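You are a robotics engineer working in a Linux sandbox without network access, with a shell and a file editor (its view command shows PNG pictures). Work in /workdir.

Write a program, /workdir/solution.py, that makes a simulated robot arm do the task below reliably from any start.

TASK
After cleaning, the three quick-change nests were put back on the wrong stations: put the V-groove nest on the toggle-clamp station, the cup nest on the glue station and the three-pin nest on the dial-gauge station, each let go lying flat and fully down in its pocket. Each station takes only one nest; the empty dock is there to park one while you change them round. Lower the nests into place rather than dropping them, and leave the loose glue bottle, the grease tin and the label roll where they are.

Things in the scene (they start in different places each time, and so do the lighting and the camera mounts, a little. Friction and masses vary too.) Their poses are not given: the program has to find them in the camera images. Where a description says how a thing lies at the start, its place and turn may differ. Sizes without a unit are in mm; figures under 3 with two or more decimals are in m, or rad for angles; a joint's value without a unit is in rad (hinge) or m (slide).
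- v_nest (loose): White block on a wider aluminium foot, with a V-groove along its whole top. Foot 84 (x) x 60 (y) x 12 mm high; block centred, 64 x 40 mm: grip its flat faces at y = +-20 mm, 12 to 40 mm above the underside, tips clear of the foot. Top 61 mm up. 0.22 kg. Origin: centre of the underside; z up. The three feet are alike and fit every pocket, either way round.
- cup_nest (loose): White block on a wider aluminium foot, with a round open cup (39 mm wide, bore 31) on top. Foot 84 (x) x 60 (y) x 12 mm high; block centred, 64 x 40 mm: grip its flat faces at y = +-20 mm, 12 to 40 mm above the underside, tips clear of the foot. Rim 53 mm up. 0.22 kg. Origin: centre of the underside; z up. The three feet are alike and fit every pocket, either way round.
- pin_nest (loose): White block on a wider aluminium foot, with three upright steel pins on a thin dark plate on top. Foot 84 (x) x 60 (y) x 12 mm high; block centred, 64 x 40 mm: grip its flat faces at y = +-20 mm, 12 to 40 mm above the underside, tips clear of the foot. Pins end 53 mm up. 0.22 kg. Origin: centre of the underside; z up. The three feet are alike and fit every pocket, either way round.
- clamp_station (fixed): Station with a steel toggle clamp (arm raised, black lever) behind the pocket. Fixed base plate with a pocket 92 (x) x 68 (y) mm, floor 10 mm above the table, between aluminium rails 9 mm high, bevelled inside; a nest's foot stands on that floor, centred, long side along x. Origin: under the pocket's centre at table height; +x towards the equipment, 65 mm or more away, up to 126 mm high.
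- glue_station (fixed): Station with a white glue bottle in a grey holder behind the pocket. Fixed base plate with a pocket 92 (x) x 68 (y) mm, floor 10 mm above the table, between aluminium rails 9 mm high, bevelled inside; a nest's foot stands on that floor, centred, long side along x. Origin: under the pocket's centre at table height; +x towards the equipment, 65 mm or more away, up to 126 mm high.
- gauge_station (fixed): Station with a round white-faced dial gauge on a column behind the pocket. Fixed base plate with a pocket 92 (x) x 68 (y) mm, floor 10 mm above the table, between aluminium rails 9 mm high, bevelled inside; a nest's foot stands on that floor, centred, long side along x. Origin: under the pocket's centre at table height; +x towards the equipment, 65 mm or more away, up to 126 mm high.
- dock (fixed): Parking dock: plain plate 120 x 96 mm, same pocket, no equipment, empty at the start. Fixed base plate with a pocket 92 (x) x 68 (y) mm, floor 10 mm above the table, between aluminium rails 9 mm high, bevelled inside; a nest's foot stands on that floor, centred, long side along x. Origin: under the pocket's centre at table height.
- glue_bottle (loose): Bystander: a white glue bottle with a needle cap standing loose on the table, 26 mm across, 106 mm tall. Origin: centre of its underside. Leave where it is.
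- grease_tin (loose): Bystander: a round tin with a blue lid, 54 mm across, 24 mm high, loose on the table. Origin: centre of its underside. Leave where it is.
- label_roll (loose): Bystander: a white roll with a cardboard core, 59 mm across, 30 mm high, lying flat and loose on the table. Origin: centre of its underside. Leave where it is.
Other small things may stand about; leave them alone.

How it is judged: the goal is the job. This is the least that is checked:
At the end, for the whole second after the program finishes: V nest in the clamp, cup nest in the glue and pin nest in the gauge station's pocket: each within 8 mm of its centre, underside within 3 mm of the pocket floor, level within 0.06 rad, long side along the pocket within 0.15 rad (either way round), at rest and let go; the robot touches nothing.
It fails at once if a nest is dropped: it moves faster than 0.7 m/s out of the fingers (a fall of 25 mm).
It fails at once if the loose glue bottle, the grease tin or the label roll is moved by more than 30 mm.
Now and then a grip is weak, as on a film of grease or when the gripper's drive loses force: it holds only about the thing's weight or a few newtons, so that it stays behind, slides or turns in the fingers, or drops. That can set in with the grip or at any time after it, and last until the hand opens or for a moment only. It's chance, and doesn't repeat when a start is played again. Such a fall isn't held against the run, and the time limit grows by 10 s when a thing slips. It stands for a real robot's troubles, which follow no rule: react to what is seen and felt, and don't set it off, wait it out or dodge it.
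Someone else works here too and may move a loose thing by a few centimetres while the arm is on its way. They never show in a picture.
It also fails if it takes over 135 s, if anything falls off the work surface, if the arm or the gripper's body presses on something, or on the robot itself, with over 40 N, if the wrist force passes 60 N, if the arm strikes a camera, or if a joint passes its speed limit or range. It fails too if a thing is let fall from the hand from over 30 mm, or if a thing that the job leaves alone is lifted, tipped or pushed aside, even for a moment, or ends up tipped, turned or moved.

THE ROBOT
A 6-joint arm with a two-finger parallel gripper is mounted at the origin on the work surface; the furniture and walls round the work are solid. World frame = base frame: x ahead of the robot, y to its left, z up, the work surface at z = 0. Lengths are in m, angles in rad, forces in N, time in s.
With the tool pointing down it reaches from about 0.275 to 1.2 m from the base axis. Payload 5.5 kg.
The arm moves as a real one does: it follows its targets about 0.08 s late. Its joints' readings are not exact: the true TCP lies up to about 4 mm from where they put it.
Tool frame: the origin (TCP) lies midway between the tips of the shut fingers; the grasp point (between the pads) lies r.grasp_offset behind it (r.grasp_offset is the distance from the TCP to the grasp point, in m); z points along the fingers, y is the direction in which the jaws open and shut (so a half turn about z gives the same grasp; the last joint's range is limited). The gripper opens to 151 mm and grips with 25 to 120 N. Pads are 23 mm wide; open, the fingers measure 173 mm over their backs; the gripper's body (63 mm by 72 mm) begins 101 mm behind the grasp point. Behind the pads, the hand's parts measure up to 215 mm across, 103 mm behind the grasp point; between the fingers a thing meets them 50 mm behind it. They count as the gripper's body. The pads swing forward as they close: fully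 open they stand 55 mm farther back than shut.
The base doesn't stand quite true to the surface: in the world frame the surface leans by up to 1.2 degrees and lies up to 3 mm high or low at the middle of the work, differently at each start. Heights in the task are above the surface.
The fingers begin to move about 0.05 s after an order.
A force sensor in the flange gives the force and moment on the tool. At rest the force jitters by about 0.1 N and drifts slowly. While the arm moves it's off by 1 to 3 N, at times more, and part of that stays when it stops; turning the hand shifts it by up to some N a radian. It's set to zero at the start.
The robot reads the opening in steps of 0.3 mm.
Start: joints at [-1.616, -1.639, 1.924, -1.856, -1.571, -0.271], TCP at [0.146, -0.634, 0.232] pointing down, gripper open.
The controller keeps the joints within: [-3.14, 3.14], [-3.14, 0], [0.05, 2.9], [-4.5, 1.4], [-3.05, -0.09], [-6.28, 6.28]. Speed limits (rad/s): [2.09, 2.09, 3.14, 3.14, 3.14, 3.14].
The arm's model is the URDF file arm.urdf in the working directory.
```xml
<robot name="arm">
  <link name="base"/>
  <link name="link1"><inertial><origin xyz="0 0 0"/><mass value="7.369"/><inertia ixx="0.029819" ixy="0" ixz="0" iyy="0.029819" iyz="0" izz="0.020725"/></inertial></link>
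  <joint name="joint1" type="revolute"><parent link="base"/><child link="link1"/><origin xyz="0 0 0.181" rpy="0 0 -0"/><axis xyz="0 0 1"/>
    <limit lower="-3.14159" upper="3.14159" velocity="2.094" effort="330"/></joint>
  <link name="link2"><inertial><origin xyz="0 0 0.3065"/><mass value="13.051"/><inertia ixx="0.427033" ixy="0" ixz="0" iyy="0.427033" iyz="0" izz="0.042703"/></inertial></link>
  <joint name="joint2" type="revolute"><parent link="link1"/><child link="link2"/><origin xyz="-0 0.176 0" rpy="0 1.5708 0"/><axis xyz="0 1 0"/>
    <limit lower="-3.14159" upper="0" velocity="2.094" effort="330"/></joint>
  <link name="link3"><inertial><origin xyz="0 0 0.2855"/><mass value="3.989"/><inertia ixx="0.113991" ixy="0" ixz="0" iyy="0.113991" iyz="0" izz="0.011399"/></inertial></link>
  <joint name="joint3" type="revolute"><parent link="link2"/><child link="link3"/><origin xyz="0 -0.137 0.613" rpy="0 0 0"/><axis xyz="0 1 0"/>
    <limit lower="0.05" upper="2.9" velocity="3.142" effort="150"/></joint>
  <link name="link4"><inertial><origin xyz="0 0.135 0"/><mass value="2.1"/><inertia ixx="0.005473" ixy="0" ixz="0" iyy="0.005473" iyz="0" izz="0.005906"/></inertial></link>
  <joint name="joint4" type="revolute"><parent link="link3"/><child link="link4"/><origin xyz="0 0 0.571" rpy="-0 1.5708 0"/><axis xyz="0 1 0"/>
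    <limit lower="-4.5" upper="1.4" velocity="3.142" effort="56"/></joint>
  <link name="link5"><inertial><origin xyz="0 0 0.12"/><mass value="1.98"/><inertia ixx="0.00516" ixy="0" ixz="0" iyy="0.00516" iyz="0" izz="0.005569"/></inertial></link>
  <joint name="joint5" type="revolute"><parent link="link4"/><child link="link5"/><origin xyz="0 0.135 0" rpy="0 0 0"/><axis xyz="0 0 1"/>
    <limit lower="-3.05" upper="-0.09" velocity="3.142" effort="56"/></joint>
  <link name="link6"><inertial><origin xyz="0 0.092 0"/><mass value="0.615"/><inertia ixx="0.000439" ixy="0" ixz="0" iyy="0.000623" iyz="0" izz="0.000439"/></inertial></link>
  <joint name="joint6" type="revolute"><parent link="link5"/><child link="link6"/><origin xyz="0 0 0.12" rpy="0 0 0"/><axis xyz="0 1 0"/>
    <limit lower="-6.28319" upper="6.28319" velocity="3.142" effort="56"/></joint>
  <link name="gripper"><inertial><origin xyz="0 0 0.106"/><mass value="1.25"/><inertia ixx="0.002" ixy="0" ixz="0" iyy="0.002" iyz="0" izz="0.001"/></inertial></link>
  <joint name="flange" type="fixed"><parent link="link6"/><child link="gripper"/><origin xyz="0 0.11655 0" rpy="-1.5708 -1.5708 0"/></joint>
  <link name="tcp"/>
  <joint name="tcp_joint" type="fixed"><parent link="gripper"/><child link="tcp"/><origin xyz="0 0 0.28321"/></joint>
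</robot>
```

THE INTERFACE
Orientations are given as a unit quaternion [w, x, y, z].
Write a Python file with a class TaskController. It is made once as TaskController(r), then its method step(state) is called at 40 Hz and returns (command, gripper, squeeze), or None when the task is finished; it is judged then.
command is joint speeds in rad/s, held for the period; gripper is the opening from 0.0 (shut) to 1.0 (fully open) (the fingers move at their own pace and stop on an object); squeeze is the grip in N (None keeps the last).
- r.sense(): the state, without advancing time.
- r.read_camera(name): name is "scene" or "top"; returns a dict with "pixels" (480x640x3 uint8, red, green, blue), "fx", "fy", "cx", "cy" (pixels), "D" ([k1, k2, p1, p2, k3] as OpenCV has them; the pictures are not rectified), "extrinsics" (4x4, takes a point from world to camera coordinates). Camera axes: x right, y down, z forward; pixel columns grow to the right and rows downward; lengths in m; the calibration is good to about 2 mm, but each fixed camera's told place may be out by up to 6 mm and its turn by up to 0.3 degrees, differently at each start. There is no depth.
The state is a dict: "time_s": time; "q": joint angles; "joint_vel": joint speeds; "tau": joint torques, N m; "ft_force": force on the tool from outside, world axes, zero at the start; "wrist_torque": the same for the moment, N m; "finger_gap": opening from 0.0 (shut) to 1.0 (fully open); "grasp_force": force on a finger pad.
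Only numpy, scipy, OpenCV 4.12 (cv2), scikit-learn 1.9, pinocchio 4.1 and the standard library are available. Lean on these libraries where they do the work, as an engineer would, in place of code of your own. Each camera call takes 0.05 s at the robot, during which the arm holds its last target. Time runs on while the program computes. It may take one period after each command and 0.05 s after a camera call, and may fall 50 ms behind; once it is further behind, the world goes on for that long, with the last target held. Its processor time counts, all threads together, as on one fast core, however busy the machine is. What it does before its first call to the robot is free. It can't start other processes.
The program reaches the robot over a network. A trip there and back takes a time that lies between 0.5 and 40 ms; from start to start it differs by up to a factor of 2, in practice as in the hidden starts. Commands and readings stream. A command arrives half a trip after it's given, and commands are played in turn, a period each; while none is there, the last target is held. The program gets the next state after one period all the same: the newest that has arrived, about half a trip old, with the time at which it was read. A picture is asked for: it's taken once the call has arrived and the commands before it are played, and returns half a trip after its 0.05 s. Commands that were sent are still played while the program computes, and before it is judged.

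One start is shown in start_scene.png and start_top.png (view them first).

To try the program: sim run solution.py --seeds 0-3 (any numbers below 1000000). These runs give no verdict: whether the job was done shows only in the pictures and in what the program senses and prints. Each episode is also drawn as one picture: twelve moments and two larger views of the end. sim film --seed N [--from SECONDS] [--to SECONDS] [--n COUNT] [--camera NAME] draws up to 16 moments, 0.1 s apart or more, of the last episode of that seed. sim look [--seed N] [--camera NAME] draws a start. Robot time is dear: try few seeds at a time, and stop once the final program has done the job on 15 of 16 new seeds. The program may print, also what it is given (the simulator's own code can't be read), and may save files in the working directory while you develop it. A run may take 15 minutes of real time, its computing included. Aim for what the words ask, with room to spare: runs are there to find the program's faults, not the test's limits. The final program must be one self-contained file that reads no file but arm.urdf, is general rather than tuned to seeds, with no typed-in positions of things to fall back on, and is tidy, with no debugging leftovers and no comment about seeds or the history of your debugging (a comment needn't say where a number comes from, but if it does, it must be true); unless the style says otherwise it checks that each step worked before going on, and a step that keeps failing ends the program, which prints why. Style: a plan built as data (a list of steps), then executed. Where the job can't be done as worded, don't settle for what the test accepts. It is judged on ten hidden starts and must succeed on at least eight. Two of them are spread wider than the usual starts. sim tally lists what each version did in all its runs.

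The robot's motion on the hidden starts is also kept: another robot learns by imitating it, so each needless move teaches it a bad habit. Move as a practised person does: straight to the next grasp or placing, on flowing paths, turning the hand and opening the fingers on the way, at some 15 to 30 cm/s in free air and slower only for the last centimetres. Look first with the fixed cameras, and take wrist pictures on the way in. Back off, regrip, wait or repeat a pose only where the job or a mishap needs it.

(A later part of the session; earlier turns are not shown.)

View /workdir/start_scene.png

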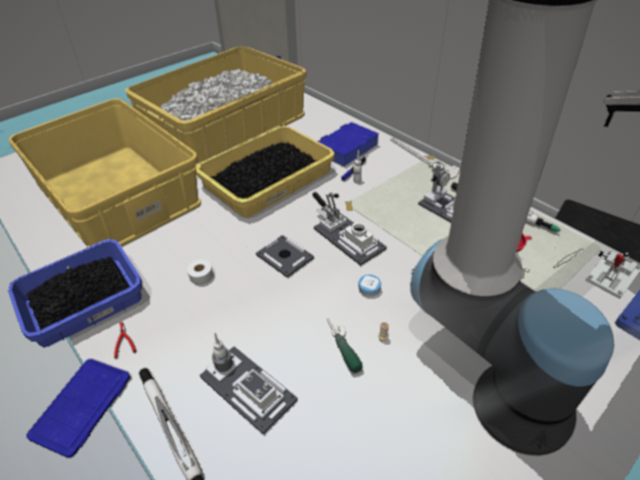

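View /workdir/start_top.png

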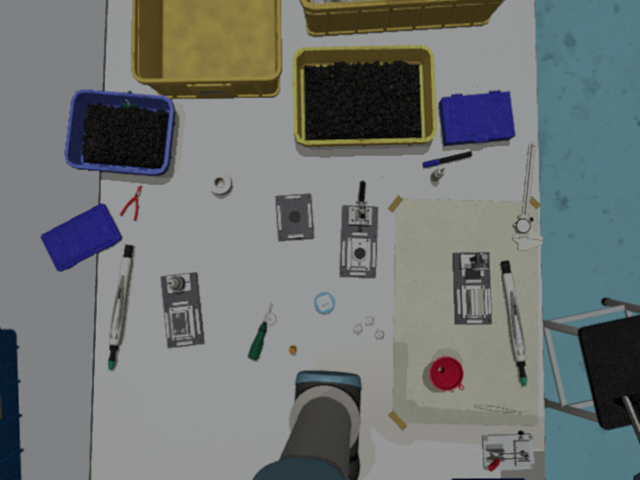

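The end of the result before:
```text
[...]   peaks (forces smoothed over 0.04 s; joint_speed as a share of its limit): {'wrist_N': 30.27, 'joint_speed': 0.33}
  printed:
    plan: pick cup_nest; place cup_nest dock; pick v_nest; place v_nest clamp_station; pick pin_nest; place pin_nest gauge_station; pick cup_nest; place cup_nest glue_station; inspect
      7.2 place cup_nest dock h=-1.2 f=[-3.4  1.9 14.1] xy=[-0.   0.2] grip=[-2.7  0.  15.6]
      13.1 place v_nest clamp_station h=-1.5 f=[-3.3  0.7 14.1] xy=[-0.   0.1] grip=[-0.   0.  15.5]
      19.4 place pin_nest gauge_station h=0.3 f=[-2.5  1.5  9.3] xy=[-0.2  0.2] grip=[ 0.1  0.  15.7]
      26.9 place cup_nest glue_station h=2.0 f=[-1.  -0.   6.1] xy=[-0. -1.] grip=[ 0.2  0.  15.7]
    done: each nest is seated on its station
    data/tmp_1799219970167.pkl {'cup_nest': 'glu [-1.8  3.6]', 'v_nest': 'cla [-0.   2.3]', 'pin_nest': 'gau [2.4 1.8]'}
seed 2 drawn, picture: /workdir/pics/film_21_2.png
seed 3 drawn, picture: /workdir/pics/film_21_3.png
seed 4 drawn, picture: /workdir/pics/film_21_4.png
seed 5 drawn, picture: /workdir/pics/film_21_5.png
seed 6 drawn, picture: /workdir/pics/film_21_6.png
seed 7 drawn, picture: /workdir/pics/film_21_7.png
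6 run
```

```bash
cd /workdir; cat > dev/peaks.py <<'E'
from t2 import *
for n in sys.argv[1:]:
    L=pickle.load(open(f'data/{n}.pkl','rb'))['log'];F=np.array([np.linalg.norm(l['ft_force']) for l in L]);i=F.argmax();print(n)
    for l in L[max(i-7,0):i+7]: print('  ',round(l['time_s'],3),l['tag'][:7],l['ft_force'].round(1),l['wrist_torque'],round(l['finger_gap']*151,1),round(l['grasp_force'],1),(arm.hand(l['q'])[:3,3]*1000).round(1),round(arm.hand(l['qc'])[2,3]*1000,1))
E
python3 dev/peaks.py run2 run3 run6 run7; OMP_NUM_THREADS=1 python3 dev/capfit.py
```

```text
run2
   21.875 pick pi [0.3 0.3 0.2] [-0.07 -0.01 -0.  ] 80.0 0.0 [560.6 382.4  30.4] 30.2
   22.025 pick pi [-0.4  0.4  0.2] [-0.07 -0.03  0.  ] 63.1 0.0 [560.8 382.5  30.1] 30.2
   22.05 pick pi [ 0.2  0.4 -0.1] [-0.07 -0.01 -0.  ] 59.1 0.0 [560.8 382.5  30.1] 30.2
   22.075 pick pi [ 0.1  0.4 -0.3] [-0.05 -0.01  0.01] 55.2 0.0 [560.9 382.5  30.2] 30.2
   22.1 pick pi [-0.2  0.7 -0. ] [-0.05 -0.02 -0.01] 50.9 0.0 [560.9 382.5  30.2] 30.2
   22.125 pick pi [ -2.6 -14.1  11.7] [-6.08  0.7  -0.22] 47.2 7.1 [560.9 382.5  30.2] 30.3
   22.15 pick pi [ -5.5 -36.9  29.5] [-14.96   1.7   -0.55] 43.5 18.0 [561.2 381.6  30.3] 30.5
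   22.175 place p [ -9.  -53.1  43. ] [-21.26   3.15  -0.72] 39.8 25.5 [561.7 380.3  30.6] 30.6
   22.2 place p [ -0.8 -28.7  17.3] [-12.4   -0.13  -0.58] 39.2 28.3 [562.  379.5  30.9] 30.9
   22.225 place p [  2.6 -27.4  11.4] [-11.7   -1.24  -0.6 ] 39.2 29.0 [562.  379.5  31. ] 31.4
   22.25 place p [  4.5 -25.7   7.4] [-11.    -2.13  -0.65] 39.2 29.5 [562.  379.5  31. ] 32.3
   22.275 place p [  6.8 -23.5   2.5] [-10.23  -3.09  -0.7 ] 39.2 30.2 [561.9 379.5  31.1] 33.7
   22.3 place p [  7.8 -20.9  -2.7] [-9.55 -3.22 -0.69] 38.9 30.8 [561.8 379.5  31.3] 35.6
   22.325 place p [  6.2 -20.1  -4.5] [-9.02 -2.6  -0.64] 38.9 31.1 [561.5 379.5  31.6] 38.1
run3
   22.517 pick pi [-1.3 -0.5 -0.4] [-0.05  0.04 -0.  ] 80.0 0.0 [364.8 401.8  24.4] 24.2
   22.658 pick pi [-1.3 -0.2 -0.3] [-0.04  0.03 -0.02] 64.3 0.0 [365.  401.9  24.2] 24.2
   22.683 pick pi [-1.6 -0.4 -0.1] [-0.03  0.03  0.01] 60.4 0.0 [365.  401.9  24.2] 24.2
   22.708 pick pi [-1.6 -0.1  0.1] [-0.03  0.03 -0.01] 56.4 0.0 [365.  401.9  24.2] 24.2
   22.733 pick pi [-1.5 -0.3 -0.2] [-0.04  0.01 -0.01] 52.4 0.0 [365.  401.9  24.2] 24.2
   22.758 pick pi [-1.2 -0.2 -0.1] [-0.05  0.04 -0.  ] 48.4 0.0 [365.  401.9  24.2] 24.2
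   22.783 pick pi [ -3.8 -15.1  12.9] [-6.2   0.43 -0.23] 44.4 7.5 [365.  401.8  24.2] 24.3
   22.808 pick pi [ -5.6 -45.8  39.2] [-18.09   1.47  -0.63] 41.1 21.3 [365.4 400.9  24.3] 24.6
   22.833 place p [ -6.5 -32.9  31.8] [-12.91   1.86  -0.57] 39.2 26.5 [365.8 399.9  24.5] 24.7
   22.858 place p [ -0.6 -25.7  17. ] [-10.5   -0.37  -0.51] 39.2 28.2 [365.9 399.8  24.6] 25.0
   22.883 place p [  3.3 -22.2   8. ] [-9.09 -2.07 -0.55] 38.9 29.4 [365.8 399.7  24.7] 25.5
   22.908 place p [  6.7 -18.8   1.2] [-7.9  -3.09 -0.6 ] 38.9 30.3 [365.8 399.7  24.7] 26.4
   22.933 place p [  6.4 -17.8  -2.6] [-7.37 -2.91 -0.58] 38.9 30.7 [365.6 399.6  24.8] 27.8
   22.958 place p [  4.9 -16.6  -4. ] [-6.93 -2.48 -0.56] 38.9 30.9 [365.4 399.6  24.9] 29.7
run6
   23.55 pick pi [-3.7 -1.1  0.4] [-0.06  0.06 -0.09] 80.0 0.0 [418.3 406.3  29.1] 29.0
   23.692 pick pi [-3.8 -1.2  0.2] [-0.07  0.06 -0.07] 64.3 0.0 [418.5 406.4  28.9] 29.0
   23.717 pick pi [-3.9 -0.9  0.5] [-0.06  0.04 -0.06] 60.4 0.0 [418.5 406.4  28.9] 29.0
   23.742 pick pi [-3.5 -0.7  0.2] [-0.07  0.05 -0.09] 56.4 0.0 [418.5 406.4  28.9] 29.0
   23.767 pick pi [-3.7 -1.   0.4] [-0.09  0.05 -0.08] 52.4 0.0 [418.5 406.4  28.9] 29.0
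   23.792 pick pi [-3.5 -0.9  0.3] [-0.08  0.05 -0.08] 48.4 0.0 [418.5 406.4  29. ] 29.0
   23.817 pick pi [ -7.9 -18.1  16.8] [-7.39  1.46 -0.12] 44.4 8.8 [418.6 406.3  29. ] 29.1
   23.842 pick pi [-17.  -48.8  48.8] [-19.39   5.52  -0.15] 41.1 23.8 [418.7 405.3  29.1] 29.4
   23.867 place p [-15.5 -35.4  37.9] [-13.87   4.92  -0.15] 39.5 25.6 [418.9 404.2  29.2] 29.5
   23.892 place p [ -7.2 -28.6  20.1] [-11.09   1.7   -0.16] 39.2 27.8 [418.9 404.1  29.3] 29.7
   23.917 place p [ -3.1 -25.2  11.3] [-9.85 -0.01 -0.21] 39.2 28.9 [418.9 404.   29.4] 30.2
   23.942 place p [  0.3 -22.4   4.9] [-8.74 -1.23 -0.29] 39.2 29.7 [418.8 404.   29.4] 31.1
   23.967 place p [  1.5 -20.3  -1.3] [-7.84 -1.71 -0.33] 38.9 30.5 [418.7 404.   29.5] 32.6
   23.992 place p [  0.  -17.7  -5.2] [-7.04 -1.39 -0.32] 38.9 30.9 [418.6 403.9  29.6] 34.5
run7
   15.9 pick pi [-1.8  1.2  0.1] [-0.02  0.04  0.04] 80.0 0.0 [382.7 328.8  28.4] 28.1
   16.042 pick pi [-1.7  1.3  0.5] [-0.04  0.04  0.02] 64.3 0.0 [382.9 328.9  28.1] 28.1
   16.067 pick pi [-1.9  1.   0.4] [-0.06  0.02  0.03] 60.4 0.0 [382.9 328.9  28.1] 28.1
   16.092 pick pi [-1.7  0.8  0.5] [-0.05  0.02  0.03] 56.4 0.0 [382.9 328.9  28.1] 28.1
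   16.117 pick pi [-1.5  1.1  0.8] [-0.04  0.03  0.03] 52.4 0.0 [382.9 328.9  28.1] 28.1
   16.142 pick pi [-2.   0.9  0.3] [-0.03  0.02  0.01] 48.4 0.0 [382.9 328.9  28.1] 28.1
   16.167 pick pi [-2.3  1.8  0.8] [0.04 0.02 0.04] 44.4 0.0 [383.  328.8  28.1] 28.1
   16.192 pick pi [-12.6 -34.   31.4] [-13.51   4.35  -0.25] 40.8 16.7 [383.  328.5  28.1] 28.4
   16.217 pick pi [-12.5 -18.5  25.4] [-7.78  4.08 -0.18] 39.2 27.3 [383.1 327.6  28.2] 28.7
   16.242 place p [ -7.6 -17.3  15.4] [-7.    2.33 -0.2 ] 39.2 28.3 [383.1 327.6  28.3] 28.8
   16.267 place p [ -2.2 -12.9   4.7] [-5.65  0.24 -0.24] 39.2 29.7 [383.1 327.5  28.4] 29.0
   16.292 place p [-0.3 -9.1 -2. ] [-4.19 -0.43 -0.26] 38.9 30.6 [382.9 327.4  28.4] 29.5
   16.317 place p [-0.8 -7.8 -3.4] [-3.57 -0.28 -0.22] 38.9 30.7 [382.7 327.4  28.5] 30.4
   16.342 place p [-1.2 -7.2 -3.9] [-3.13 -0.15 -0.2 ] 38.9 30.8 [382.5 327.4  28.5] 31.8
0 {(0, 'scene'): (84, 1.28), (1, 'top'): (82, 1.1), (1, 'scene'): (76, 1.35), (0, 'top'): (2, 1.1)}
1 {(0, 'scene'): (84, 0.23), (1, 'top'): (82, 0.24), (1, 'scene'): (77, 0.39), (0, 'top'): (6, 0.38)}
2 {(0, 'scene'): (84, 0.21), (1, 'top'): (82, 0.21), (1, 'scene'): (77, 0.37), (0, 'top'): (6, 0.28)}
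3 {(0, 'scene'): (84, 0.2), (1, 'top'): (82, 0.21), (1, 'scene'): (77, 0.36), (0, 'top'): (6, 0.28)}
4 {(0, 'scene'): (84, 0.2), (1, 'top'): (82, 0.21), (1, 'scene'): (77, 0.36), (0, 'top'): (6, 0.28)}
5 {(0, 'scene'): (84, 0.2), (1, 'top'): (82, 0.21), (1, 'scene'): (77, 0.35), (0, 'top'): (6, 0.29)}
6 {(0, 'scene'): (84, 0.2), (1, 'top'): (82, 0.21), (1, 'scene'): (77, 0.35), (0, 'top'): (6, 0.29)}
7 {(0, 'scene'): (84, 0.2), (1, 'top'): (82, 0.21), (1, 'scene'): (77, 0.35), (0, 'top'): (6, 0.29)}
8 {(0, 'scene'): (84, 0.2), (1, 'top'): (82, 0.21), (1, 'scene'): (77, 0.35), (0, 'top'): (6, 0.29)}
9 {(0, 'scene'): (84, 0.2), (1, 'top'): (82, 0.21), (1, 'scene'): (77, 0.35), (0, 'top'): (6, 0.29)}
[[[75.7, 51.9, 26.9], [71.4, 78.7, 12.4], [68.3, 83.6, 10.5]], [[46.4, 28.5, -18.3], [43.4, 47.6, -6.6], [39.5, 51.3, -4.4]]]
[0.09 0.48 0.22 0.24 0.71 0.4  0.39 0.64 0.24 0.05 0.47 0.2  0.13 0.5  0.34 0.42 0.58 0.27]
[[-0.39  0.85  0.91  0.46 -3.51  1.73  1.49 -1.64  0.25 -3.35  0.76  2.07  1.1  -0.49  1.29 -0.36 -0.59  0.   -2.57 -0.78 -3.52]
 [-0.29 -0.96  0.06  0.92 -0.31 -0.33  1.65  2.97 -0.65 -1.58  1.35  1.    0.01  0.    0.    0.    0.    0.    0.22 -1.01  3.24]
 [ 0.39  2.29 -1.79 -2.11 -0.05  0.84  0.01 -1.56  0.85  1.56 -0.7  -1.06  0.02  0.    0.    0.    0.    0.   -0.1  -0.55  9.67]
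 [ 1.21 -0.69 -0.13  0.73  1.14 -0.03  1.59 -0.23  2.02  0.07 -0.04 -0.68 -0.03  0.    0.    0.    0.    0.    0.69  5.08  5.72]
 [-1.4  -1.96  1.09  1.81 -1.34 -1.03 -2.   -0.18  1.75  0.55 -0.5   1.54  0.03  0.    0.    0.    0.    0.   -0.09 -5.85 -0.69]
 [ 0.52  2.95 -1.55  0.13  0.76 -1.31 -4.94  2.52  1.15  4.84 -0.23 -0.94 -0.15  0.32 -0.16 -0.14 -0.33  0.    1.58  9.85  2.02]
 [ 3.21 -1.66 -2.94  1.87  2.85  0.2   0.11 -0.38 -4.21  0.4   2.8  -0.81  0.77 -1.28  2.51 -0.14 -0.35  0.   -0.26 -1.24 10.77]
 [ 2.3   0.93  0.1  -2.43 -0.42 -0.02  1.94 -5.1  -0.88  1.8   0.69 -1.67  0.03  1.28  0.55  0.14 -0.16  0.   -0.07  8.18  0.78]
 [ 0.18  0.35 -0.11  0.17 -3.81  1.8   1.49 -1.63 -0.18 -3.27  0.58  2.15  1.12 -0.63  0.88 -0.27 -0.41  0.   -2.63 -0.61 -3.34]
 [ 3.57 -2.99 -6.58  2.86 -0.89 -3.38 -0.06  0.1   2.49 -1.2  -0.4   3.47  0.16  1.49  0.88  0.26 -0.13  0.   -0.56 -1.85  7.76]
 [ 2.03 -0.19 -5.27  1.1  -1.02 -2.35  2.55  0.91 -1.39 -2.78  1.04  4.11  0.16  0.5   1.23 -0.06 -0.23  0.   -2.99 14.63  1.97]
 [ 0.48 -1.69 -1.19 -0.74 -1.84  3.14  1.94  1.66  0.08 -2.19  2.28  1.06  1.65  0.42 -0.58  0.05 -0.31  0.    0.36  6.65  6.1 ]
 [-1.33 -1.83 -2.78 -1.58  1.33  3.48 -0.37 -2.75 -0.87  1.74 -2.21 -0.15  0.67 -1.6   0.42 -0.33 -0.38  0.   -0.42 11.25 -4.37]]
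[ 0.81 -0.35 -1.55  0.25 -0.55  0.21  0.41 -0.41  0.03 -0.26  0.42  0.78  0.43  0.    0.54 -0.07 -0.22  0.   -0.53  3.37  2.78]
[1.52 1.69 2.24 1.53 1.8  1.93 1.96 2.11 1.69 2.32 1.27 1.76 0.55 0.84 0.79 0.17 0.18 0.   1.32 6.   4.82]
```

```bash
cd /workdir; cat > dev/setcap.py <<'E'
import numpy as np,re
G=np.load('/workdir/dev/capG.npy').round(1);s=open('/workdir/solution.py').read();it=iter(G)
s=re.sub(r'cap_rings\(\(.*?\)\)\)',lambda m:'cap_rings('+', '.join(str(tuple(float(x) for x in r)) for r in next(it))+'))',s)
open('/workdir/solution.py','w').write(s)
E
python3 dev/setcap.py; grep -n "cap_rings((" solution.py
cat > dev/bias.py <<'E'
from t2 import *
import glob
OUT=[]
for f in sorted(glob.glob('data/run*.pkl')):
    d=pickle.load(open(f,'rb'));ds=d['pics'];B=Workbench(arm,finder,pics(ds[0]));sv=B.survey;moves=[];cur=None
    for p in ds[1:]:
        w=p['tag'].split();q=p['state']['q']
        if w[0]=='pick':
            n=B.nests[w[1]];cur=dict(name=w[1],qa=q,a=(n.fixture,n.offset.copy()));n.status='held'
            if moves and any(m['name']==w[1] for m in moves): 
                m=[m for m in moves if m['name']==w[1]][-1];m['b']=(n.fixture,n.offset.copy())
        if w[0]=='place': B.nests[w[1]]=Nest(w[2],SEAT,'placed');cur['qb']=q;moves.append(cur)
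        finish(B.digest(pics(p,sv.cameras)))
    print(f)
    for m in moves:
        n=B.nests[m['name']];m.setdefault('b',(n.fixture,n.offset))
        A=np.linalg.inv(sv.fixture(m['a'][0])@m['a'][1])@arm.hand(m['qa']+sv.joint_error);H=arm.hand(m['qb']+sv.joint_error)
        Bb=np.linalg.inv(sv.fixture(m['b'][0])@m['b'][1])@H
        print('  ',m['name'][:3],'from',arm.hand(m['qa'])[:2,3],'to',H[:2,3],'nest-hand y %.1f dx %.1f dz %.1f yaw %.1f'%(-Bb[1,3]*1000,(A[0,3]-Bb[0,3])*1000,(A[2,3]-Bb[2,3])*1000,np.degrees(np.arctan(Bb[1,0]/Bb[0,0]))))
    OUT.append((f,moves))
pickle.dump(OUT,open('dev/moves.pkl','wb'))
E
OMP_NUM_THREADS=1 python3 dev/bias.py
```

```text
194:CAPS = [(1, pose(), cap_rings((75.7, 51.9, 26.9), (71.4, 78.7, 12.4), (68.3, 83.6, 10.5))),
195:        (5, pose((0, 0, 0.12), (np.pi / 2, 0, 0)), cap_rings((46.4, 28.5, -18.3), (43.4, 47.6, -6.6), (39.5, 51.3, -4.4)))]
data/run0.pkl
   pin from [ 0.5  -0.26] to [ 0.64 -0.09] nest-hand y 1.3 dx -0.1 dz -0.9 yaw -0.3
   cup from [0.6  0.05] to [ 0.5  -0.26] nest-hand y 0.7 dx 0.8 dz -5.4 yaw -0.3
   v_n from [0.39 0.29] to [0.6  0.05] nest-hand y 2.5 dx -0.2 dz -3.5 yaw -0.1
   pin from [ 0.64 -0.09] to [0.39 0.29] nest-hand y 2.8 dx -0.2 dz -0.0 yaw -0.7
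data/run1.pkl
   v_n from [ 0.64 -0.09] to [ 0.55 -0.32] nest-hand y 1.2 dx 0.1 dz -0.8 yaw 0.0
   pin from [0.43 0.14] to [ 0.65 -0.09] nest-hand y 2.9 dx -0.4 dz -1.7 yaw -0.8
   cup from [0.56 0.31] to [0.43 0.14] nest-hand y 3.7 dx 0.1 dz -0.5 yaw 0.1
   v_n from [ 0.55 -0.32] to [0.56 0.31] nest-hand y 3.2 dx 0.2 dz -0.7 yaw 0.7
data/run2.pkl
   pin from [ 0.47 -0.29] to [0.56 0.38] nest-hand y 3.8 dx -1.7 dz -2.1 yaw -0.6
   cup from [0.61 0.13] to [ 0.47 -0.29] nest-hand y 1.7 dx 1.6 dz 0.8 yaw 0.3
   v_n from [ 0.57 -0.04] to [0.61 0.13] nest-hand y 2.6 dx -0.5 dz -0.9 yaw -0.3
   pin from [0.56 0.38] to [ 0.57 -0.04] nest-hand y 1.9 dx 3.0 dz 0.1 yaw -0.5
data/run3.pkl
   pin from [ 0.36 -0.35] to [0.37 0.4 ] nest-hand y 3.2 dx -2.3 dz -7.0 yaw -0.2
   cup from [0.59 0.12] to [ 0.36 -0.36] nest-hand y 0.3 dx 1.3 dz -2.6 yaw -0.7
   v_n from [ 0.54 -0.05] to [0.59 0.12] nest-hand y 1.9 dx 0.1 dz -1.3 yaw -0.3
   pin from [0.36 0.4 ] to [ 0.54 -0.04] nest-hand y 1.5 dx 1.9 dz -1.9 yaw 0.6
data/run4.pkl
   pin from [ 0.41 -0.34] to [0.69 0.08] nest-hand y 2.5 dx -1.1 dz -1.1 yaw -0.6
   cup from [0.47 0.4 ] to [ 0.42 -0.34] nest-hand y -1.2 dx 2.5 dz -0.3 yaw -0.8
   v_n from [ 0.57 -0.05] to [0.47 0.4 ] nest-hand y 3.7 dx -2.1 dz -0.4 yaw -0.8
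   pin from [0.69 0.09] to [ 0.57 -0.05] nest-hand y 1.9 dx 0.8 dz -0.1 yaw -0.3
data/run5.pkl
   cup from [ 0.46 -0.37] to [ 0.44 -0.03] nest-hand y 1.3 dx -0.7 dz -0.3 yaw 0.1
   v_n from [0.63 0.  ] to [ 0.46 -0.37] nest-hand y 0.9 dx 1.3 dz 0.2 yaw -0.3
   pin from [0.56 0.39] to [0.63 0.  ] nest-hand y 3.1 dx 1.5 dz -0.1 yaw -1.7
   cup from [ 0.44 -0.03] to [0.56 0.39] nest-hand y 4.8 dx -3.2 dz -1.5 yaw -0.6
data/run6.pkl
   pin from [ 0.38 -0.31] to [0.42 0.4 ] nest-hand y 2.3 dx -1.9 dz -3.6 yaw 0.3
   cup from [ 0.58 -0.13] to [ 0.38 -0.31] nest-hand y -1.5 dx 0.0 dz -0.3 yaw -0.3
   v_n from [ 0.6 -0. ] to [ 0.58 -0.13] nest-hand y 1.1 dx 0.1 dz 3.4 yaw -0.5
   pin from [0.42 0.41] to [ 0.6 -0. ] nest-hand y 1.7 dx 2.1 dz -0.1 yaw 0.0
data/run7.pkl
   cup from [ 0.51 -0.04] to [ 0.57 -0.31] nest-hand y -0.2 dx 0.7 dz 0.2 yaw -0.8
   v_n from [0.64 0.1 ] to [ 0.51 -0.04] nest-hand y 2.5 dx -0.7 dz 1.6 yaw -0.1
   pin from [0.38 0.33] to [0.64 0.1 ] nest-hand y 1.8 dx 2.3 dz -0.9 yaw -0.3
   cup from [ 0.57 -0.31] to [0.38 0.33] nest-hand y 4.2 dx -2.4 dz -2.3 yaw -0.6
```

```bash
cd /workdir; cat > dev/capfit.py <<'E'
from t2 import *
import glob
G=np.load('dev/capG.npy').reshape(-1);G=np.r_[G,np.zeros(22-len(G))];N=22
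CAPS0=[(1,pose()),(5,pose((0,0,.12),(np.pi/2,0,0)))];S.CAPS[:]=[]
def cap(G,k): return cap_rings(*G[9*k:9*k+9].reshape(3,3))+np.r_[G[18+2*k:20+2*k],0]*MM
E=[]
for f,moves in pickle.load(open('dev/moves.pkl','rb')):
    ds=pickle.load(open(f,'rb'))['pics'];P=pics(ds[0]);B=Workbench(arm,finder,P);sv=B.survey
    E.append(dict(sv=sv,m=moves,x=sv.state.copy(),W=np.linalg.cholesky(np.linalg.inv(sv.covariance)).T,P=P+[p for d in ds[1:] for p in pics(d,sv.cameras)]))
def outl(e,p,k,x,pts): return e['sv'].project(p.camera,apply(arm.link(p.q+x[12:18],CAPS0[k][0])@CAPS0[k][1],pts),x)
def hand(e,x):
    o=[];sv=e['sv']
    for m in e['m']:
        A=np.linalg.inv(sv.fixture(m['a'][0],x)@m['a'][1])@arm.hand(m['qa']+x[12:18]);B=np.linalg.inv(sv.fixture(m['b'][0],x)@m['b'][1])@arm.hand(m['qb']+x[12:18])
        o+=[-B[1,3],A[0,3]-B[0,3]]
    return np.array(o)*1000
for it in range(10):
    pts=[cap(G,k) for k in(0,1)];H=np.eye(N)/10**2;g=np.zeros(N);back=[];stat={};hs=[]
    for e in E:
        x=e['x'];h=hand(e,x);hs+=list(h)
        R=[e['W']@(x-e['sv'].state),h/.6];Jx=[e['W'],np.array([(hand(e,x+1e-5*v)-h)/1e-5/.6 for v in np.eye(33)]).T];Jg=[np.zeros((33+len(h),N))]
        for p in e['P']:
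            for k in (0,1):
                o=outl(e,p,k,x,pts[k]);n,b=cap_edges(p,o)
                if len(b)<20: continue
                sup=lambda o:(o@n.T).max(0);s0=sup(o);tol=max(6*.6**it,.7)
                if it>4 and (abs(b)<1.5).sum()<18: continue
                w=1/np.sqrt(1+(b/tol)**2)/1.5;stat.setdefault((k,p.camera.name),[]).append(np.median(abs(b)))
                jx=np.zeros((len(b),33));jg=np.zeros((len(b),N))
                for i in range(18): jx[:,i]=(sup(outl(e,p,k,x+1e-5*np.eye(33)[i],pts[k]))-s0)/1e-5
                for i in [*range(9*k,9*k+9),18+2*k,19+2*k]: jg[:,i]=(sup(outl(e,p,k,x,cap(G+.3*np.eye(N)[i],k)))-s0)/.3
                R.append(-b*w);Jx.append(jx*w[:,None]);Jg.append(jg*w[:,None])
        R=np.concatenate(R);Jx=np.vstack(Jx);Jg=np.vstack(Jg);A=np.linalg.inv(Jx.T@Jx);C=Jx.T@Jg
        H+=Jg.T@Jg-C.T@A@C;g+=Jg.T@R-C.T@A@Jx.T@R;back.append((A,C,Jx.T@R))
    d=-np.linalg.solve(H+np.eye(N)*.1,g);G=G+d
    for e,(A,C,r) in zip(E,back): e['x']=e['x']-A@(r+C@d)
    hs=np.reshape(hs,(-1,2));print(it,{k:(len(v),round(float(np.mean(v)),2)) for k,v in stat.items()},hs.mean(0),hs.std(0))
print(G.round(1).tolist());print(np.sqrt(np.diag(np.linalg.inv(H))))
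X=np.array([e['x'][:21] for e in E])*1000;print(X);print(X.mean(0));print(X.std(0))
np.save('dev/capG2.npy',G)
E
OMP_NUM_THREADS=1 python3 dev/capfit.py
```

```text
0 {(0, 'scene'): (71, 1.33), (1, 'top'): (72, 1.13), (1, 'scene'): (66, 1.11), (0, 'top'): (2, 1.05)} [3.35 0.09] [2.6  1.91]
1 {(0, 'scene'): (71, 0.23), (1, 'top'): (72, 0.22), (1, 'scene'): (69, 0.38), (0, 'top'): (5, 0.65)} [0.15 0.08] [0.34 0.28]
2 {(0, 'scene'): (71, 0.2), (1, 'top'): (72, 0.22), (1, 'scene'): (70, 0.36), (0, 'top'): (4, 0.41)} [0.16 0.08] [0.31 0.28]
3 {(0, 'scene'): (71, 0.19), (1, 'top'): (72, 0.22), (1, 'scene'): (70, 0.36), (0, 'top'): (4, 0.41)} [0.15 0.08] [0.31 0.28]
4 {(0, 'scene'): (71, 0.18), (1, 'top'): (72, 0.22), (1, 'scene'): (70, 0.35), (0, 'top'): (4, 0.4)} [0.14 0.08] [0.3  0.28]
5 {(0, 'scene'): (71, 0.18), (1, 'top'): (72, 0.22), (1, 'scene'): (70, 0.34), (0, 'top'): (4, 0.39)} [0.13 0.08] [0.29 0.28]
6 {(0, 'scene'): (71, 0.18), (1, 'top'): (72, 0.22), (1, 'scene'): (70, 0.34), (0, 'top'): (4, 0.4)} [0.13 0.08] [0.28 0.29]
7 {(0, 'scene'): (71, 0.18), (1, 'top'): (72, 0.22), (1, 'scene'): (70, 0.34), (0, 'top'): (4, 0.4)} [0.12 0.08] [0.28 0.29]
8 {(0, 'scene'): (71, 0.18), (1, 'top'): (72, 0.22), (1, 'scene'): (70, 0.34), (0, 'top'): (4, 0.4)} [0.12 0.08] [0.28 0.29]
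9 {(0, 'scene'): (71, 0.18), (1, 'top'): (72, 0.22), (1, 'scene'): (70, 0.34), (0, 'top'): (4, 0.4)} [0.12 0.08] [0.28 0.29]
[75.4, 53.0, 27.8, 71.4, 79.7, 11.5, 68.3, 84.5, 10.0, 46.3, 28.3, -18.2, 43.5, 46.7, -6.7, 39.3, 51.0, -4.5, -0.0, 0.7, 1.4, -1.5]
[0.12 0.61 0.39 0.32 0.92 0.59 0.54 0.84 0.37 0.07 0.54 0.27 0.17 0.6  0.47 0.54 0.7  0.35 0.14 0.21 0.25 0.36]
[[ 0.53  4.67  0.83  0.64  1.57 -0.64 -4.08  1.36  3.37  4.07  0.24 -0.56  0.43  1.06 -1.02 -0.16  0.64  0.    1.76 10.07  3.08]
 [ 2.65  0.17 -1.22  2.87  4.24  1.03  0.86 -1.08 -2.4   0.3   3.32 -0.4   1.38 -0.48  0.96 -0.22  1.5   0.   -0.18 -1.26 11.94]
 [ 1.17  2.83  1.79 -1.92  1.05  1.32  1.53 -5.87  0.97  1.59  2.29 -1.33  1.12  0.95 -0.34  0.13  1.47  0.    0.82  6.91 -1.95]
 [-0.72  1.78  2.2   0.3  -2.34  3.1   1.8  -1.83  2.14 -2.94  1.73  2.22  1.99 -0.25 -0.09  0.12  1.31  0.   -2.13  0.29 -6.48]
 [ 3.16 -1.34 -4.83  3.19 -0.04 -2.15 -0.04 -0.27  4.24 -0.76  0.82  4.03  1.17  1.22 -0.35 -0.62  1.13  0.    1.22 -3.04 10.08]
 [ 0.88  1.67 -3.8   1.78  0.6  -1.14  2.45  0.73  0.4  -2.09  2.41  4.53  1.15  0.55 -0.15 -0.35  1.79  0.   -1.92 14.31  1.43]
 [ 0.38 -0.09  1.01 -0.62 -1.36  4.26  2.6   1.21  2.06 -2.06  2.98  1.52  2.46  0.21 -1.4  -0.07  0.07  0.    1.74  6.37  5.9 ]
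 [-1.67 -0.46 -0.49 -1.43  2.41  4.03  0.01 -3.26  1.45  1.71 -1.14  0.17  1.37 -0.94 -0.59 -0.82  1.57  0.    0.32 11.16 -5.06]]
[ 0.8   1.15 -0.56  0.6   0.77  1.23  0.64 -1.13  1.53 -0.02  1.58  1.27  1.38  0.29 -0.37 -0.25  1.19  0.    0.2   5.6   2.37]
[1.49 1.84 2.42 1.78 1.95 2.27 2.01 2.33 1.88 2.23 1.42 2.04 0.57 0.74 0.66 0.32 0.53 0.   1.43 5.91 6.3 ]
```

```bash
cd /workdir; python3 - <<'E'
s=open('dev/capfit.py').read()
s=s.replace("np.zeros(22-len(G))];N=22","np.zeros(27-len(G))];N=27")
s=s.replace("R=[e['W']@(x-e['sv'].state),h/.6]","M=np.zeros((33,N));M[12:17,22:27]=np.eye(5)*1e-3;R=[e['W']@(x-e['sv'].state-M@G),h/.6]").replace("Jg=[np.zeros((33+len(h),N))]","Jg=[-e['W']@M,np.zeros((len(h),N))]")
s=s.replace("    d=-np.linalg","    pr=np.zeros(N);pr[18:22]=1/.4**2;pr[22:]=1/4**2;H+=np.diag(pr);g+=pr*G\n    d=-np.linalg")
open('dev/capfit.py','w').write(s)
E
OMP_NUM_THREADS=1 python3 dev/capfit.py | tail -14
```

```text
8 {(0, 'scene'): (71, 0.18), (1, 'top'): (72, 0.21), (1, 'scene'): (70, 0.35), (0, 'top'): (6, 0.31)} [0.07 0.08] [0.25 0.28]
9 {(0, 'scene'): (71, 0.18), (1, 'top'): (72, 0.21), (1, 'scene'): (70, 0.35), (0, 'top'): (6, 0.31)} [0.07 0.08] [0.25 0.28]
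[75.5, 52.2, 27.6, 71.5, 78.9, 11.8, 68.4, 83.7, 10.1, 46.3, 28.5, -18.5, 43.5, 47.1, -6.7, 39.3, 51.5, -4.8, 0.0, 0.6, 0.3, -0.3, 1.9, 0.7, 1.3, -5.4, 4.4]
[0.12 0.61 0.38 0.32 0.94 0.59 0.53 0.83 0.37 0.07 0.61 0.28 0.17 0.66 0.47 0.55 0.77 0.34 0.13 0.18 0.31 0.36 0.92 1.   1.06 1.72 0.97]
[[ 0.07  3.56 -0.47  0.19  0.86 -2.17 -4.27  2.12  2.    4.17 -0.7  -1.5   1.15  1.27  0.54 -5.61  4.03  0.    1.52 10.98  2.96]
 [ 2.09 -0.9  -2.17  2.34  3.7  -0.64  0.61 -0.36 -3.48  0.33  2.47 -1.34  2.06 -0.21  2.73 -5.7   4.96  0.   -0.43 -0.34 11.57]
 [ 0.89  1.81  0.94 -2.24  0.42 -0.68  1.67 -5.05 -0.11  1.76  1.15 -2.26  1.63  1.49  1.28 -5.15  4.81 -0.    0.36  7.55 -2.28]
 [-0.99  0.55  1.01 -0.26 -3.05  1.16  1.77 -1.12  0.97 -2.97  0.68  1.23  2.53  0.15  1.63 -5.17  4.64  0.   -2.69  1.67 -6.71]
 [ 2.88 -2.46 -5.59  2.74 -0.76 -4.13 -0.08  0.58  3.18 -0.69 -0.17  2.9   1.67  1.74  1.41 -5.75  4.4   0.    0.64 -2.29 10.  ]
 [ 0.48  0.52 -4.16  1.22  0.   -2.99  2.41  1.59 -0.51 -2.05  1.47  3.39  1.69  0.93  1.81 -5.51  5.07  0.   -2.51 15.11  0.6 ]
 [ 0.17 -1.04  0.05 -0.79 -2.02  2.35  2.64  2.    0.9  -2.06  1.85  0.44  2.95  0.79  0.3  -5.25  3.42  0.    1.07  6.92  6.03]
 [-2.21 -1.39 -1.56 -1.71  1.86  2.51 -0.05 -2.66  0.18  1.6  -2.23 -0.77  2.04 -0.59  1.14 -6.02  4.87  0.   -0.21 12.03 -4.86]]
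[ 0.42  0.08 -1.49  0.19  0.13 -0.57  0.59 -0.36  0.39  0.01  0.57  0.26  1.97  0.7   1.35 -5.52  4.53  0.   -0.28  6.45  2.16]
[1.51 1.81 2.24 1.69 2.   2.29 2.08 2.35 1.84 2.26 1.43 1.96 0.53 0.78 0.71 0.29 0.52 0.   1.46 5.84 6.28]
```

```bash
cd /workdir; python3 dev/dump.py run3 6.6 7.9 | awk 'NR%2'; echo; python3 dev/dump.py run2 7.2 8.2| awk 'NR%2'; python3 - <<'E'
import pickle,numpy as np
for s in range(8):
    L=pickle.load(open(f'/workdir/data/run{s}.pkl','rb'))['log'];o={}
    for l in L:
        if l['tag'][:5]=='place': o.setdefault(l['tag'],[]).append((l['finger_gap']*151,l['grasp_force']))
    for k,v in o.items():
        v=np.array(v)[8:-3];print(s,k[6:],v.min(0).round(1),v.max(0).round(1))
E
```

```text
6.617 place p [-0.7  1.5 -0.1] [ 0.22 -0.01 -0.  ] 38.3 31.8 [365.5 356.7 150.7] 135.1
6.667 place p [-0.6  2.1 -1.1] [ 0.23 -0.02 -0.  ] 38.3 31.8 [365.6 367.5 144.2] 125.0
6.717 place p [-1.4  1.6 -1.4] [ 0.24 -0.01  0.  ] 38.3 31.8 [365.7 376.6 136. ] 113.5
6.767 place p [-0.3  2.7 -0.7] [0.24 0.   0.  ] 38.3 31.8 [365.7 384.  126.2] 101.0
6.817 place p [-1.2  0.6 -1.4] [ 0.27 -0.02 -0.02] 38.3 31.8 [365.6 389.7 114.9] 89.0
6.867 place p [-0.7  1.  -3.3] [ 0.24 -0.03 -0.01] 38.3 31.8 [365.6 393.8 102.8] 78.8
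6.917 place p [ 0.1  0.4 -3.4] [ 0.19 -0.02 -0.  ] 38.3 31.8 [365.4 396.1  90.9] 70.6
6.967 place p [-0.8  1.6 -4.1] [ 0.08  0.01 -0.01] 38.3 31.8 [365.1 397.2  80.4] 64.1
7.017 place p [-0.5 -0.7 -3.3] [ 0.03 -0.   -0.01] 38.3 31.8 [365.  397.6  71.8] 58.7
7.067 place p [-1.1 -0.7 -2.7] [-0.02 -0.    0.  ] 38.3 31.8 [365.  397.7  64.9] 54.1
7.117 place p [-0.3  0.3 -3.8] [-0.01 -0.    0.  ] 38.3 31.8 [365.1 397.8  59.3] 50.2
7.167 place p [-1.5 -0.5 -3.3] [-0.03 -0.01 -0.  ] 38.3 31.8 [365.1 397.8  54.6] 46.7
7.217 place p [-0.9 -0.4 -3.6] [-0.02 -0.   -0.01] 38.3 31.8 [365.1 397.8  50.5] 43.6
7.267 place p [-1.4 -0.3 -2.9] [-0.01  0.01 -0.01] 38.3 31.8 [365.2 397.8  47. ] 40.9
7.317 place p [-1.9 -0.2 -2.8] [-0.03  0.   -0.01] 38.3 31.8 [365.2 397.8  43.9] 38.6
7.367 place p [-1.1 -0.1 -2.5] [-0.01 -0.01  0.01] 38.3 31.8 [365.2 397.8  41.1] 36.5
7.417 place p [-1.5  0.1 -3. ] [-0.02 -0.   -0.  ] 38.3 31.8 [365.2 397.8  38.7] 34.7
7.467 place p [-0.5  0.2 -0.8] [-0.01 -0.29  0.01] 38.3 32.0 [365.2 397.8  36.6] 33.1
7.517 place p [ 1.2 -1.1  9.1] [-0.54 -0.32  0.03] 38.3 33.0 [365.7 398.   35.1] 32.9
7.567 place p [-7.2 -4.1 29.7] [-1.62  2.74  0.03] 38.3 35.0 [366.3 398.3  34.4] 33.2
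7.617 place p [-7.  -4.3 29.3] [-1.67  2.63  0.01] 38.3 35.1 [366.7 398.6  34.5] 33.6
7.667 place p [-2.2 -1.5 17.2] [-0.6   0.74  0.01] 38.3 33.8 [366.7 398.6  34.6] 33.8
7.717 place p [ 0.5  0.1 10.1] [ 0.21 -0.41 -0.  ] 38.3 33.1 [366.7 398.6  34.7] 33.7
7.767 place p [1.  0.5 9.4] [ 0.24 -0.42 -0.02] 38.3 33.0 [366.6 398.6  34.7] 34.7

7.208 place p [-0.5  1.6 -2. ] [-0.06 -0.04 -0.01] 38.9 31.5 [559.7 380.   43.7] 39.1
7.258 place p [-0.7  1.  -2.2] [-0.07 -0.07 -0.01] 38.9 31.5 [559.8 380.   41.3] 37.2
7.308 place p [-0.2 -3.   1. ] [-1.76 -0.18 -0.11] 38.9 31.9 [559.8 380.   39.1] 35.5
7.358 place p [ 0.1 -8.6  5. ] [-4.23 -0.47 -0.22] 38.9 32.3 [560.1 379.6  37.4] 35.3
7.408 place p [  0.8 -10.8   5.9] [-4.94 -0.72 -0.26] 38.9 32.5 [560.4 379.   36.1] 35.1
7.458 place p [-0.1 -6.5  6.8] [-3.2  -0.25 -0.15] 38.9 32.5 [560.5 378.7  35.6] 35.0
7.508 place p [-0.5 -3.   5.7] [-1.61 -0.11 -0.08] 38.9 32.5 [560.6 378.5  35.4] 34.8
7.558 place p [-0.1 -1.7 -1.9] [-1.26 -0.21 -0.09] 38.9 31.6 [560.4 378.3  35.2] 34.5
7.608 place p [ 0.3 -0.3 -1.5] [-0.81 -0.15 -0.07] 38.9 31.6 [560.1 378.1  34.7] 34.1
7.658 place p [ 0.1 -0.2 -2. ] [-0.71 -0.13 -0.05] 38.9 31.6 [560.  378.   34.3] 33.8
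7.708 place p [-0.5 -0.2 -2.5] [-0.7  -0.15 -0.05] 38.9 31.6 [560.  378.   33.9] 33.4
7.758 place p [-0.6 -0.5 -2.4] [-0.71 -0.15 -0.04] 38.9 31.6 [560.  378.   33.6] 33.0
7.808 place p [-1.  -0.4 -1.5] [-0.73  0.02 -0.04] 38.9 31.7 [560.  378.   33.2] 32.7
7.858 place p [-2.  -0.9  3.6] [-0.99  0.19 -0.07] 38.9 32.2 [560.1 378.1  33. ] 32.4
7.908 place p [-2.3 -1.1  6.7] [-1.2   0.36 -0.07] 38.9 32.6 [560.3 378.1  32.8] 32.2
7.958 place p [-2.5 -1.9  9.7] [-1.44  0.53 -0.09] 38.9 32.9 [560.5 378.2  32.8] 32.1
8.008 place p [-2.7 -2.  11.2] [-1.56  0.64 -0.08] 38.9 33.0 [560.7 378.2  32.8] 32.0
8.058 place p [-2.9 -2.4 12.1] [-1.63  0.68 -0.09] 38.9 33.1 [560.8 378.2  32.8] 32.8
0 pin_nest dock [38.9 31. ] [38.9 31. ]
0 cup_nest glue_station [38.6 17.2] [39.5 39.6]
0 v_nest clamp_station [40.4 30.7] [40.4 33.3]
0 pin_nest gauge_station [38.9 31.8] [38.9 31.9]
1 v_nest dock [40.4 30.7] [40.4 30.8]
1 pin_nest gauge_station [38.9 32.1] [38.9 32.1]
1 cup_nest glue_station [38.9 31.1] [38.9 31.2]
1 v_nest clamp_station [40.4 30.7] [40.4 30.8]
2 pin_nest dock [38.9 31.5] [38.9 33. ]
2 cup_nest glue_station [38.9 30.7] [38.9 30.8]
2 v_nest clamp_station [40.4 30.8] [40.4 30.9]
2 pin_nest gauge_station [38.9 31. ] [38.9 31.3]
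3 pin_nest dock [38.3 30.7] [38.6 35.3]
3 cup_nest glue_station [38.3 28.2] [38.9 35.5]
3 v_nest clamp_station [40.4 30.7] [40.4 30.8]
3 pin_nest gauge_station [38.9 31. ] [38.9 31.5]
4 pin_nest dock [38.9 32. ] [38.9 32.2]
4 cup_nest glue_station [38.9 31.9] [38.9 32. ]
4 v_nest clamp_station [40.4 30.6] [40.4 31. ]
4 pin_nest gauge_station [38.9 31.8] [38.9 31.8]
5 cup_nest dock [38.9 31.5] [38.9 31.6]
5 v_nest clamp_station [40.4 30.6] [40.4 30.7]
5 pin_nest gauge_station [38.9 30.8] [38.9 30.9]
5 cup_nest glue_station [38.9 31.4] [38.9 32.2]
6 pin_nest dock [38.9 32. ] [38.9 32.5]
6 cup_nest glue_station [38.9 31.4] [38.9 31.5]
6 v_nest clamp_station [39.5 30.6] [40.4 39.6]
6 pin_nest gauge_station [38.9 31.6] [38.9 32.4]
7 cup_nest dock [38.9 31.4] [38.9 31.4]
7 v_nest clamp_station [40.4 30.7] [40.4 30.7]
7 pin_nest gauge_station [38.9 30.9] [38.9 31.1]
7 cup_nest glue_station [38.9 32.2] [38.9 33.1]
```

```bash
cd /workdir; cat > dev/gf.py <<'E'
from t2 import *
for n in sys.argv[1:]:
    L=pickle.load(open(f'data/{n}.pkl','rb'))['log'];last=None;k=0
    for a,l in zip(L,L[1:]):
        k=k+1 if l['tag']==a['tag'] else 0
        if l['tag'][:5]=='place' and k>7 and l['gap']==0:
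            z=arm.hand(l['q'])[2,3]*1000
            if last is not None and (abs(l['grasp_force']-last[0])>.7 or abs(l['finger_gap']-last[1])>.001) and (z>45 or k<40):
                print(n,l['tag'][6:],k,round(l['time_s'],3),round(l['finger_gap']*151,1),round(l['grasp_force'],1),'z',round(z),l['ft_force'].round(1));last=None
        else: last=None
        if last is None: last=(l['grasp_force'],l['finger_gap'])
E
python3 dev/gf.py run0 run1 run2 run3 run4 run5 run6 run7
```

```text
run0 cup_nest glue_station 24 9.025 39.2 21.0 z 116 [-4.4 -0.8  0.2]
run0 cup_nest glue_station 25 9.05 39.2 19.2 z 122 [-5.5 -1.3 -0.5]
run0 cup_nest glue_station 26 9.075 39.5 18.1 z 128 [-4.5 -1.  -0.1]
run0 cup_nest glue_station 27 9.1 39.5 17.2 z 133 [-5.1 -0.4 -0.8]
run0 cup_nest glue_station 28 9.125 38.6 37.9 z 138 [-5.2  0.1 -0.2]
run1 pin_nest gauge_station 8 10.683 38.9 32.1 z 31 [ 0.7  3.3 -4.8]
run3 pin_nest dock 12 3.842 38.3 30.7 z 38 [-1.3 -0.1 -4.7]
run3 pin_nest dock 13 3.867 38.3 31.7 z 42 [-1.7  0.8 -5.3]
run3 cup_nest glue_station 14 11.083 38.9 30.4 z 49 [-1.2  1.1 -6.2]
run3 cup_nest glue_station 15 11.108 38.9 28.2 z 54 [-1.7 -0.1 -4.7]
run3 cup_nest glue_station 16 11.133 38.3 35.4 z 60 [-0.5  0.2 -6.6]
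run6 pin_nest gauge_station 41 24.892 38.9 32.3 z 166 [-2.7 -0.2 -2.3]
```

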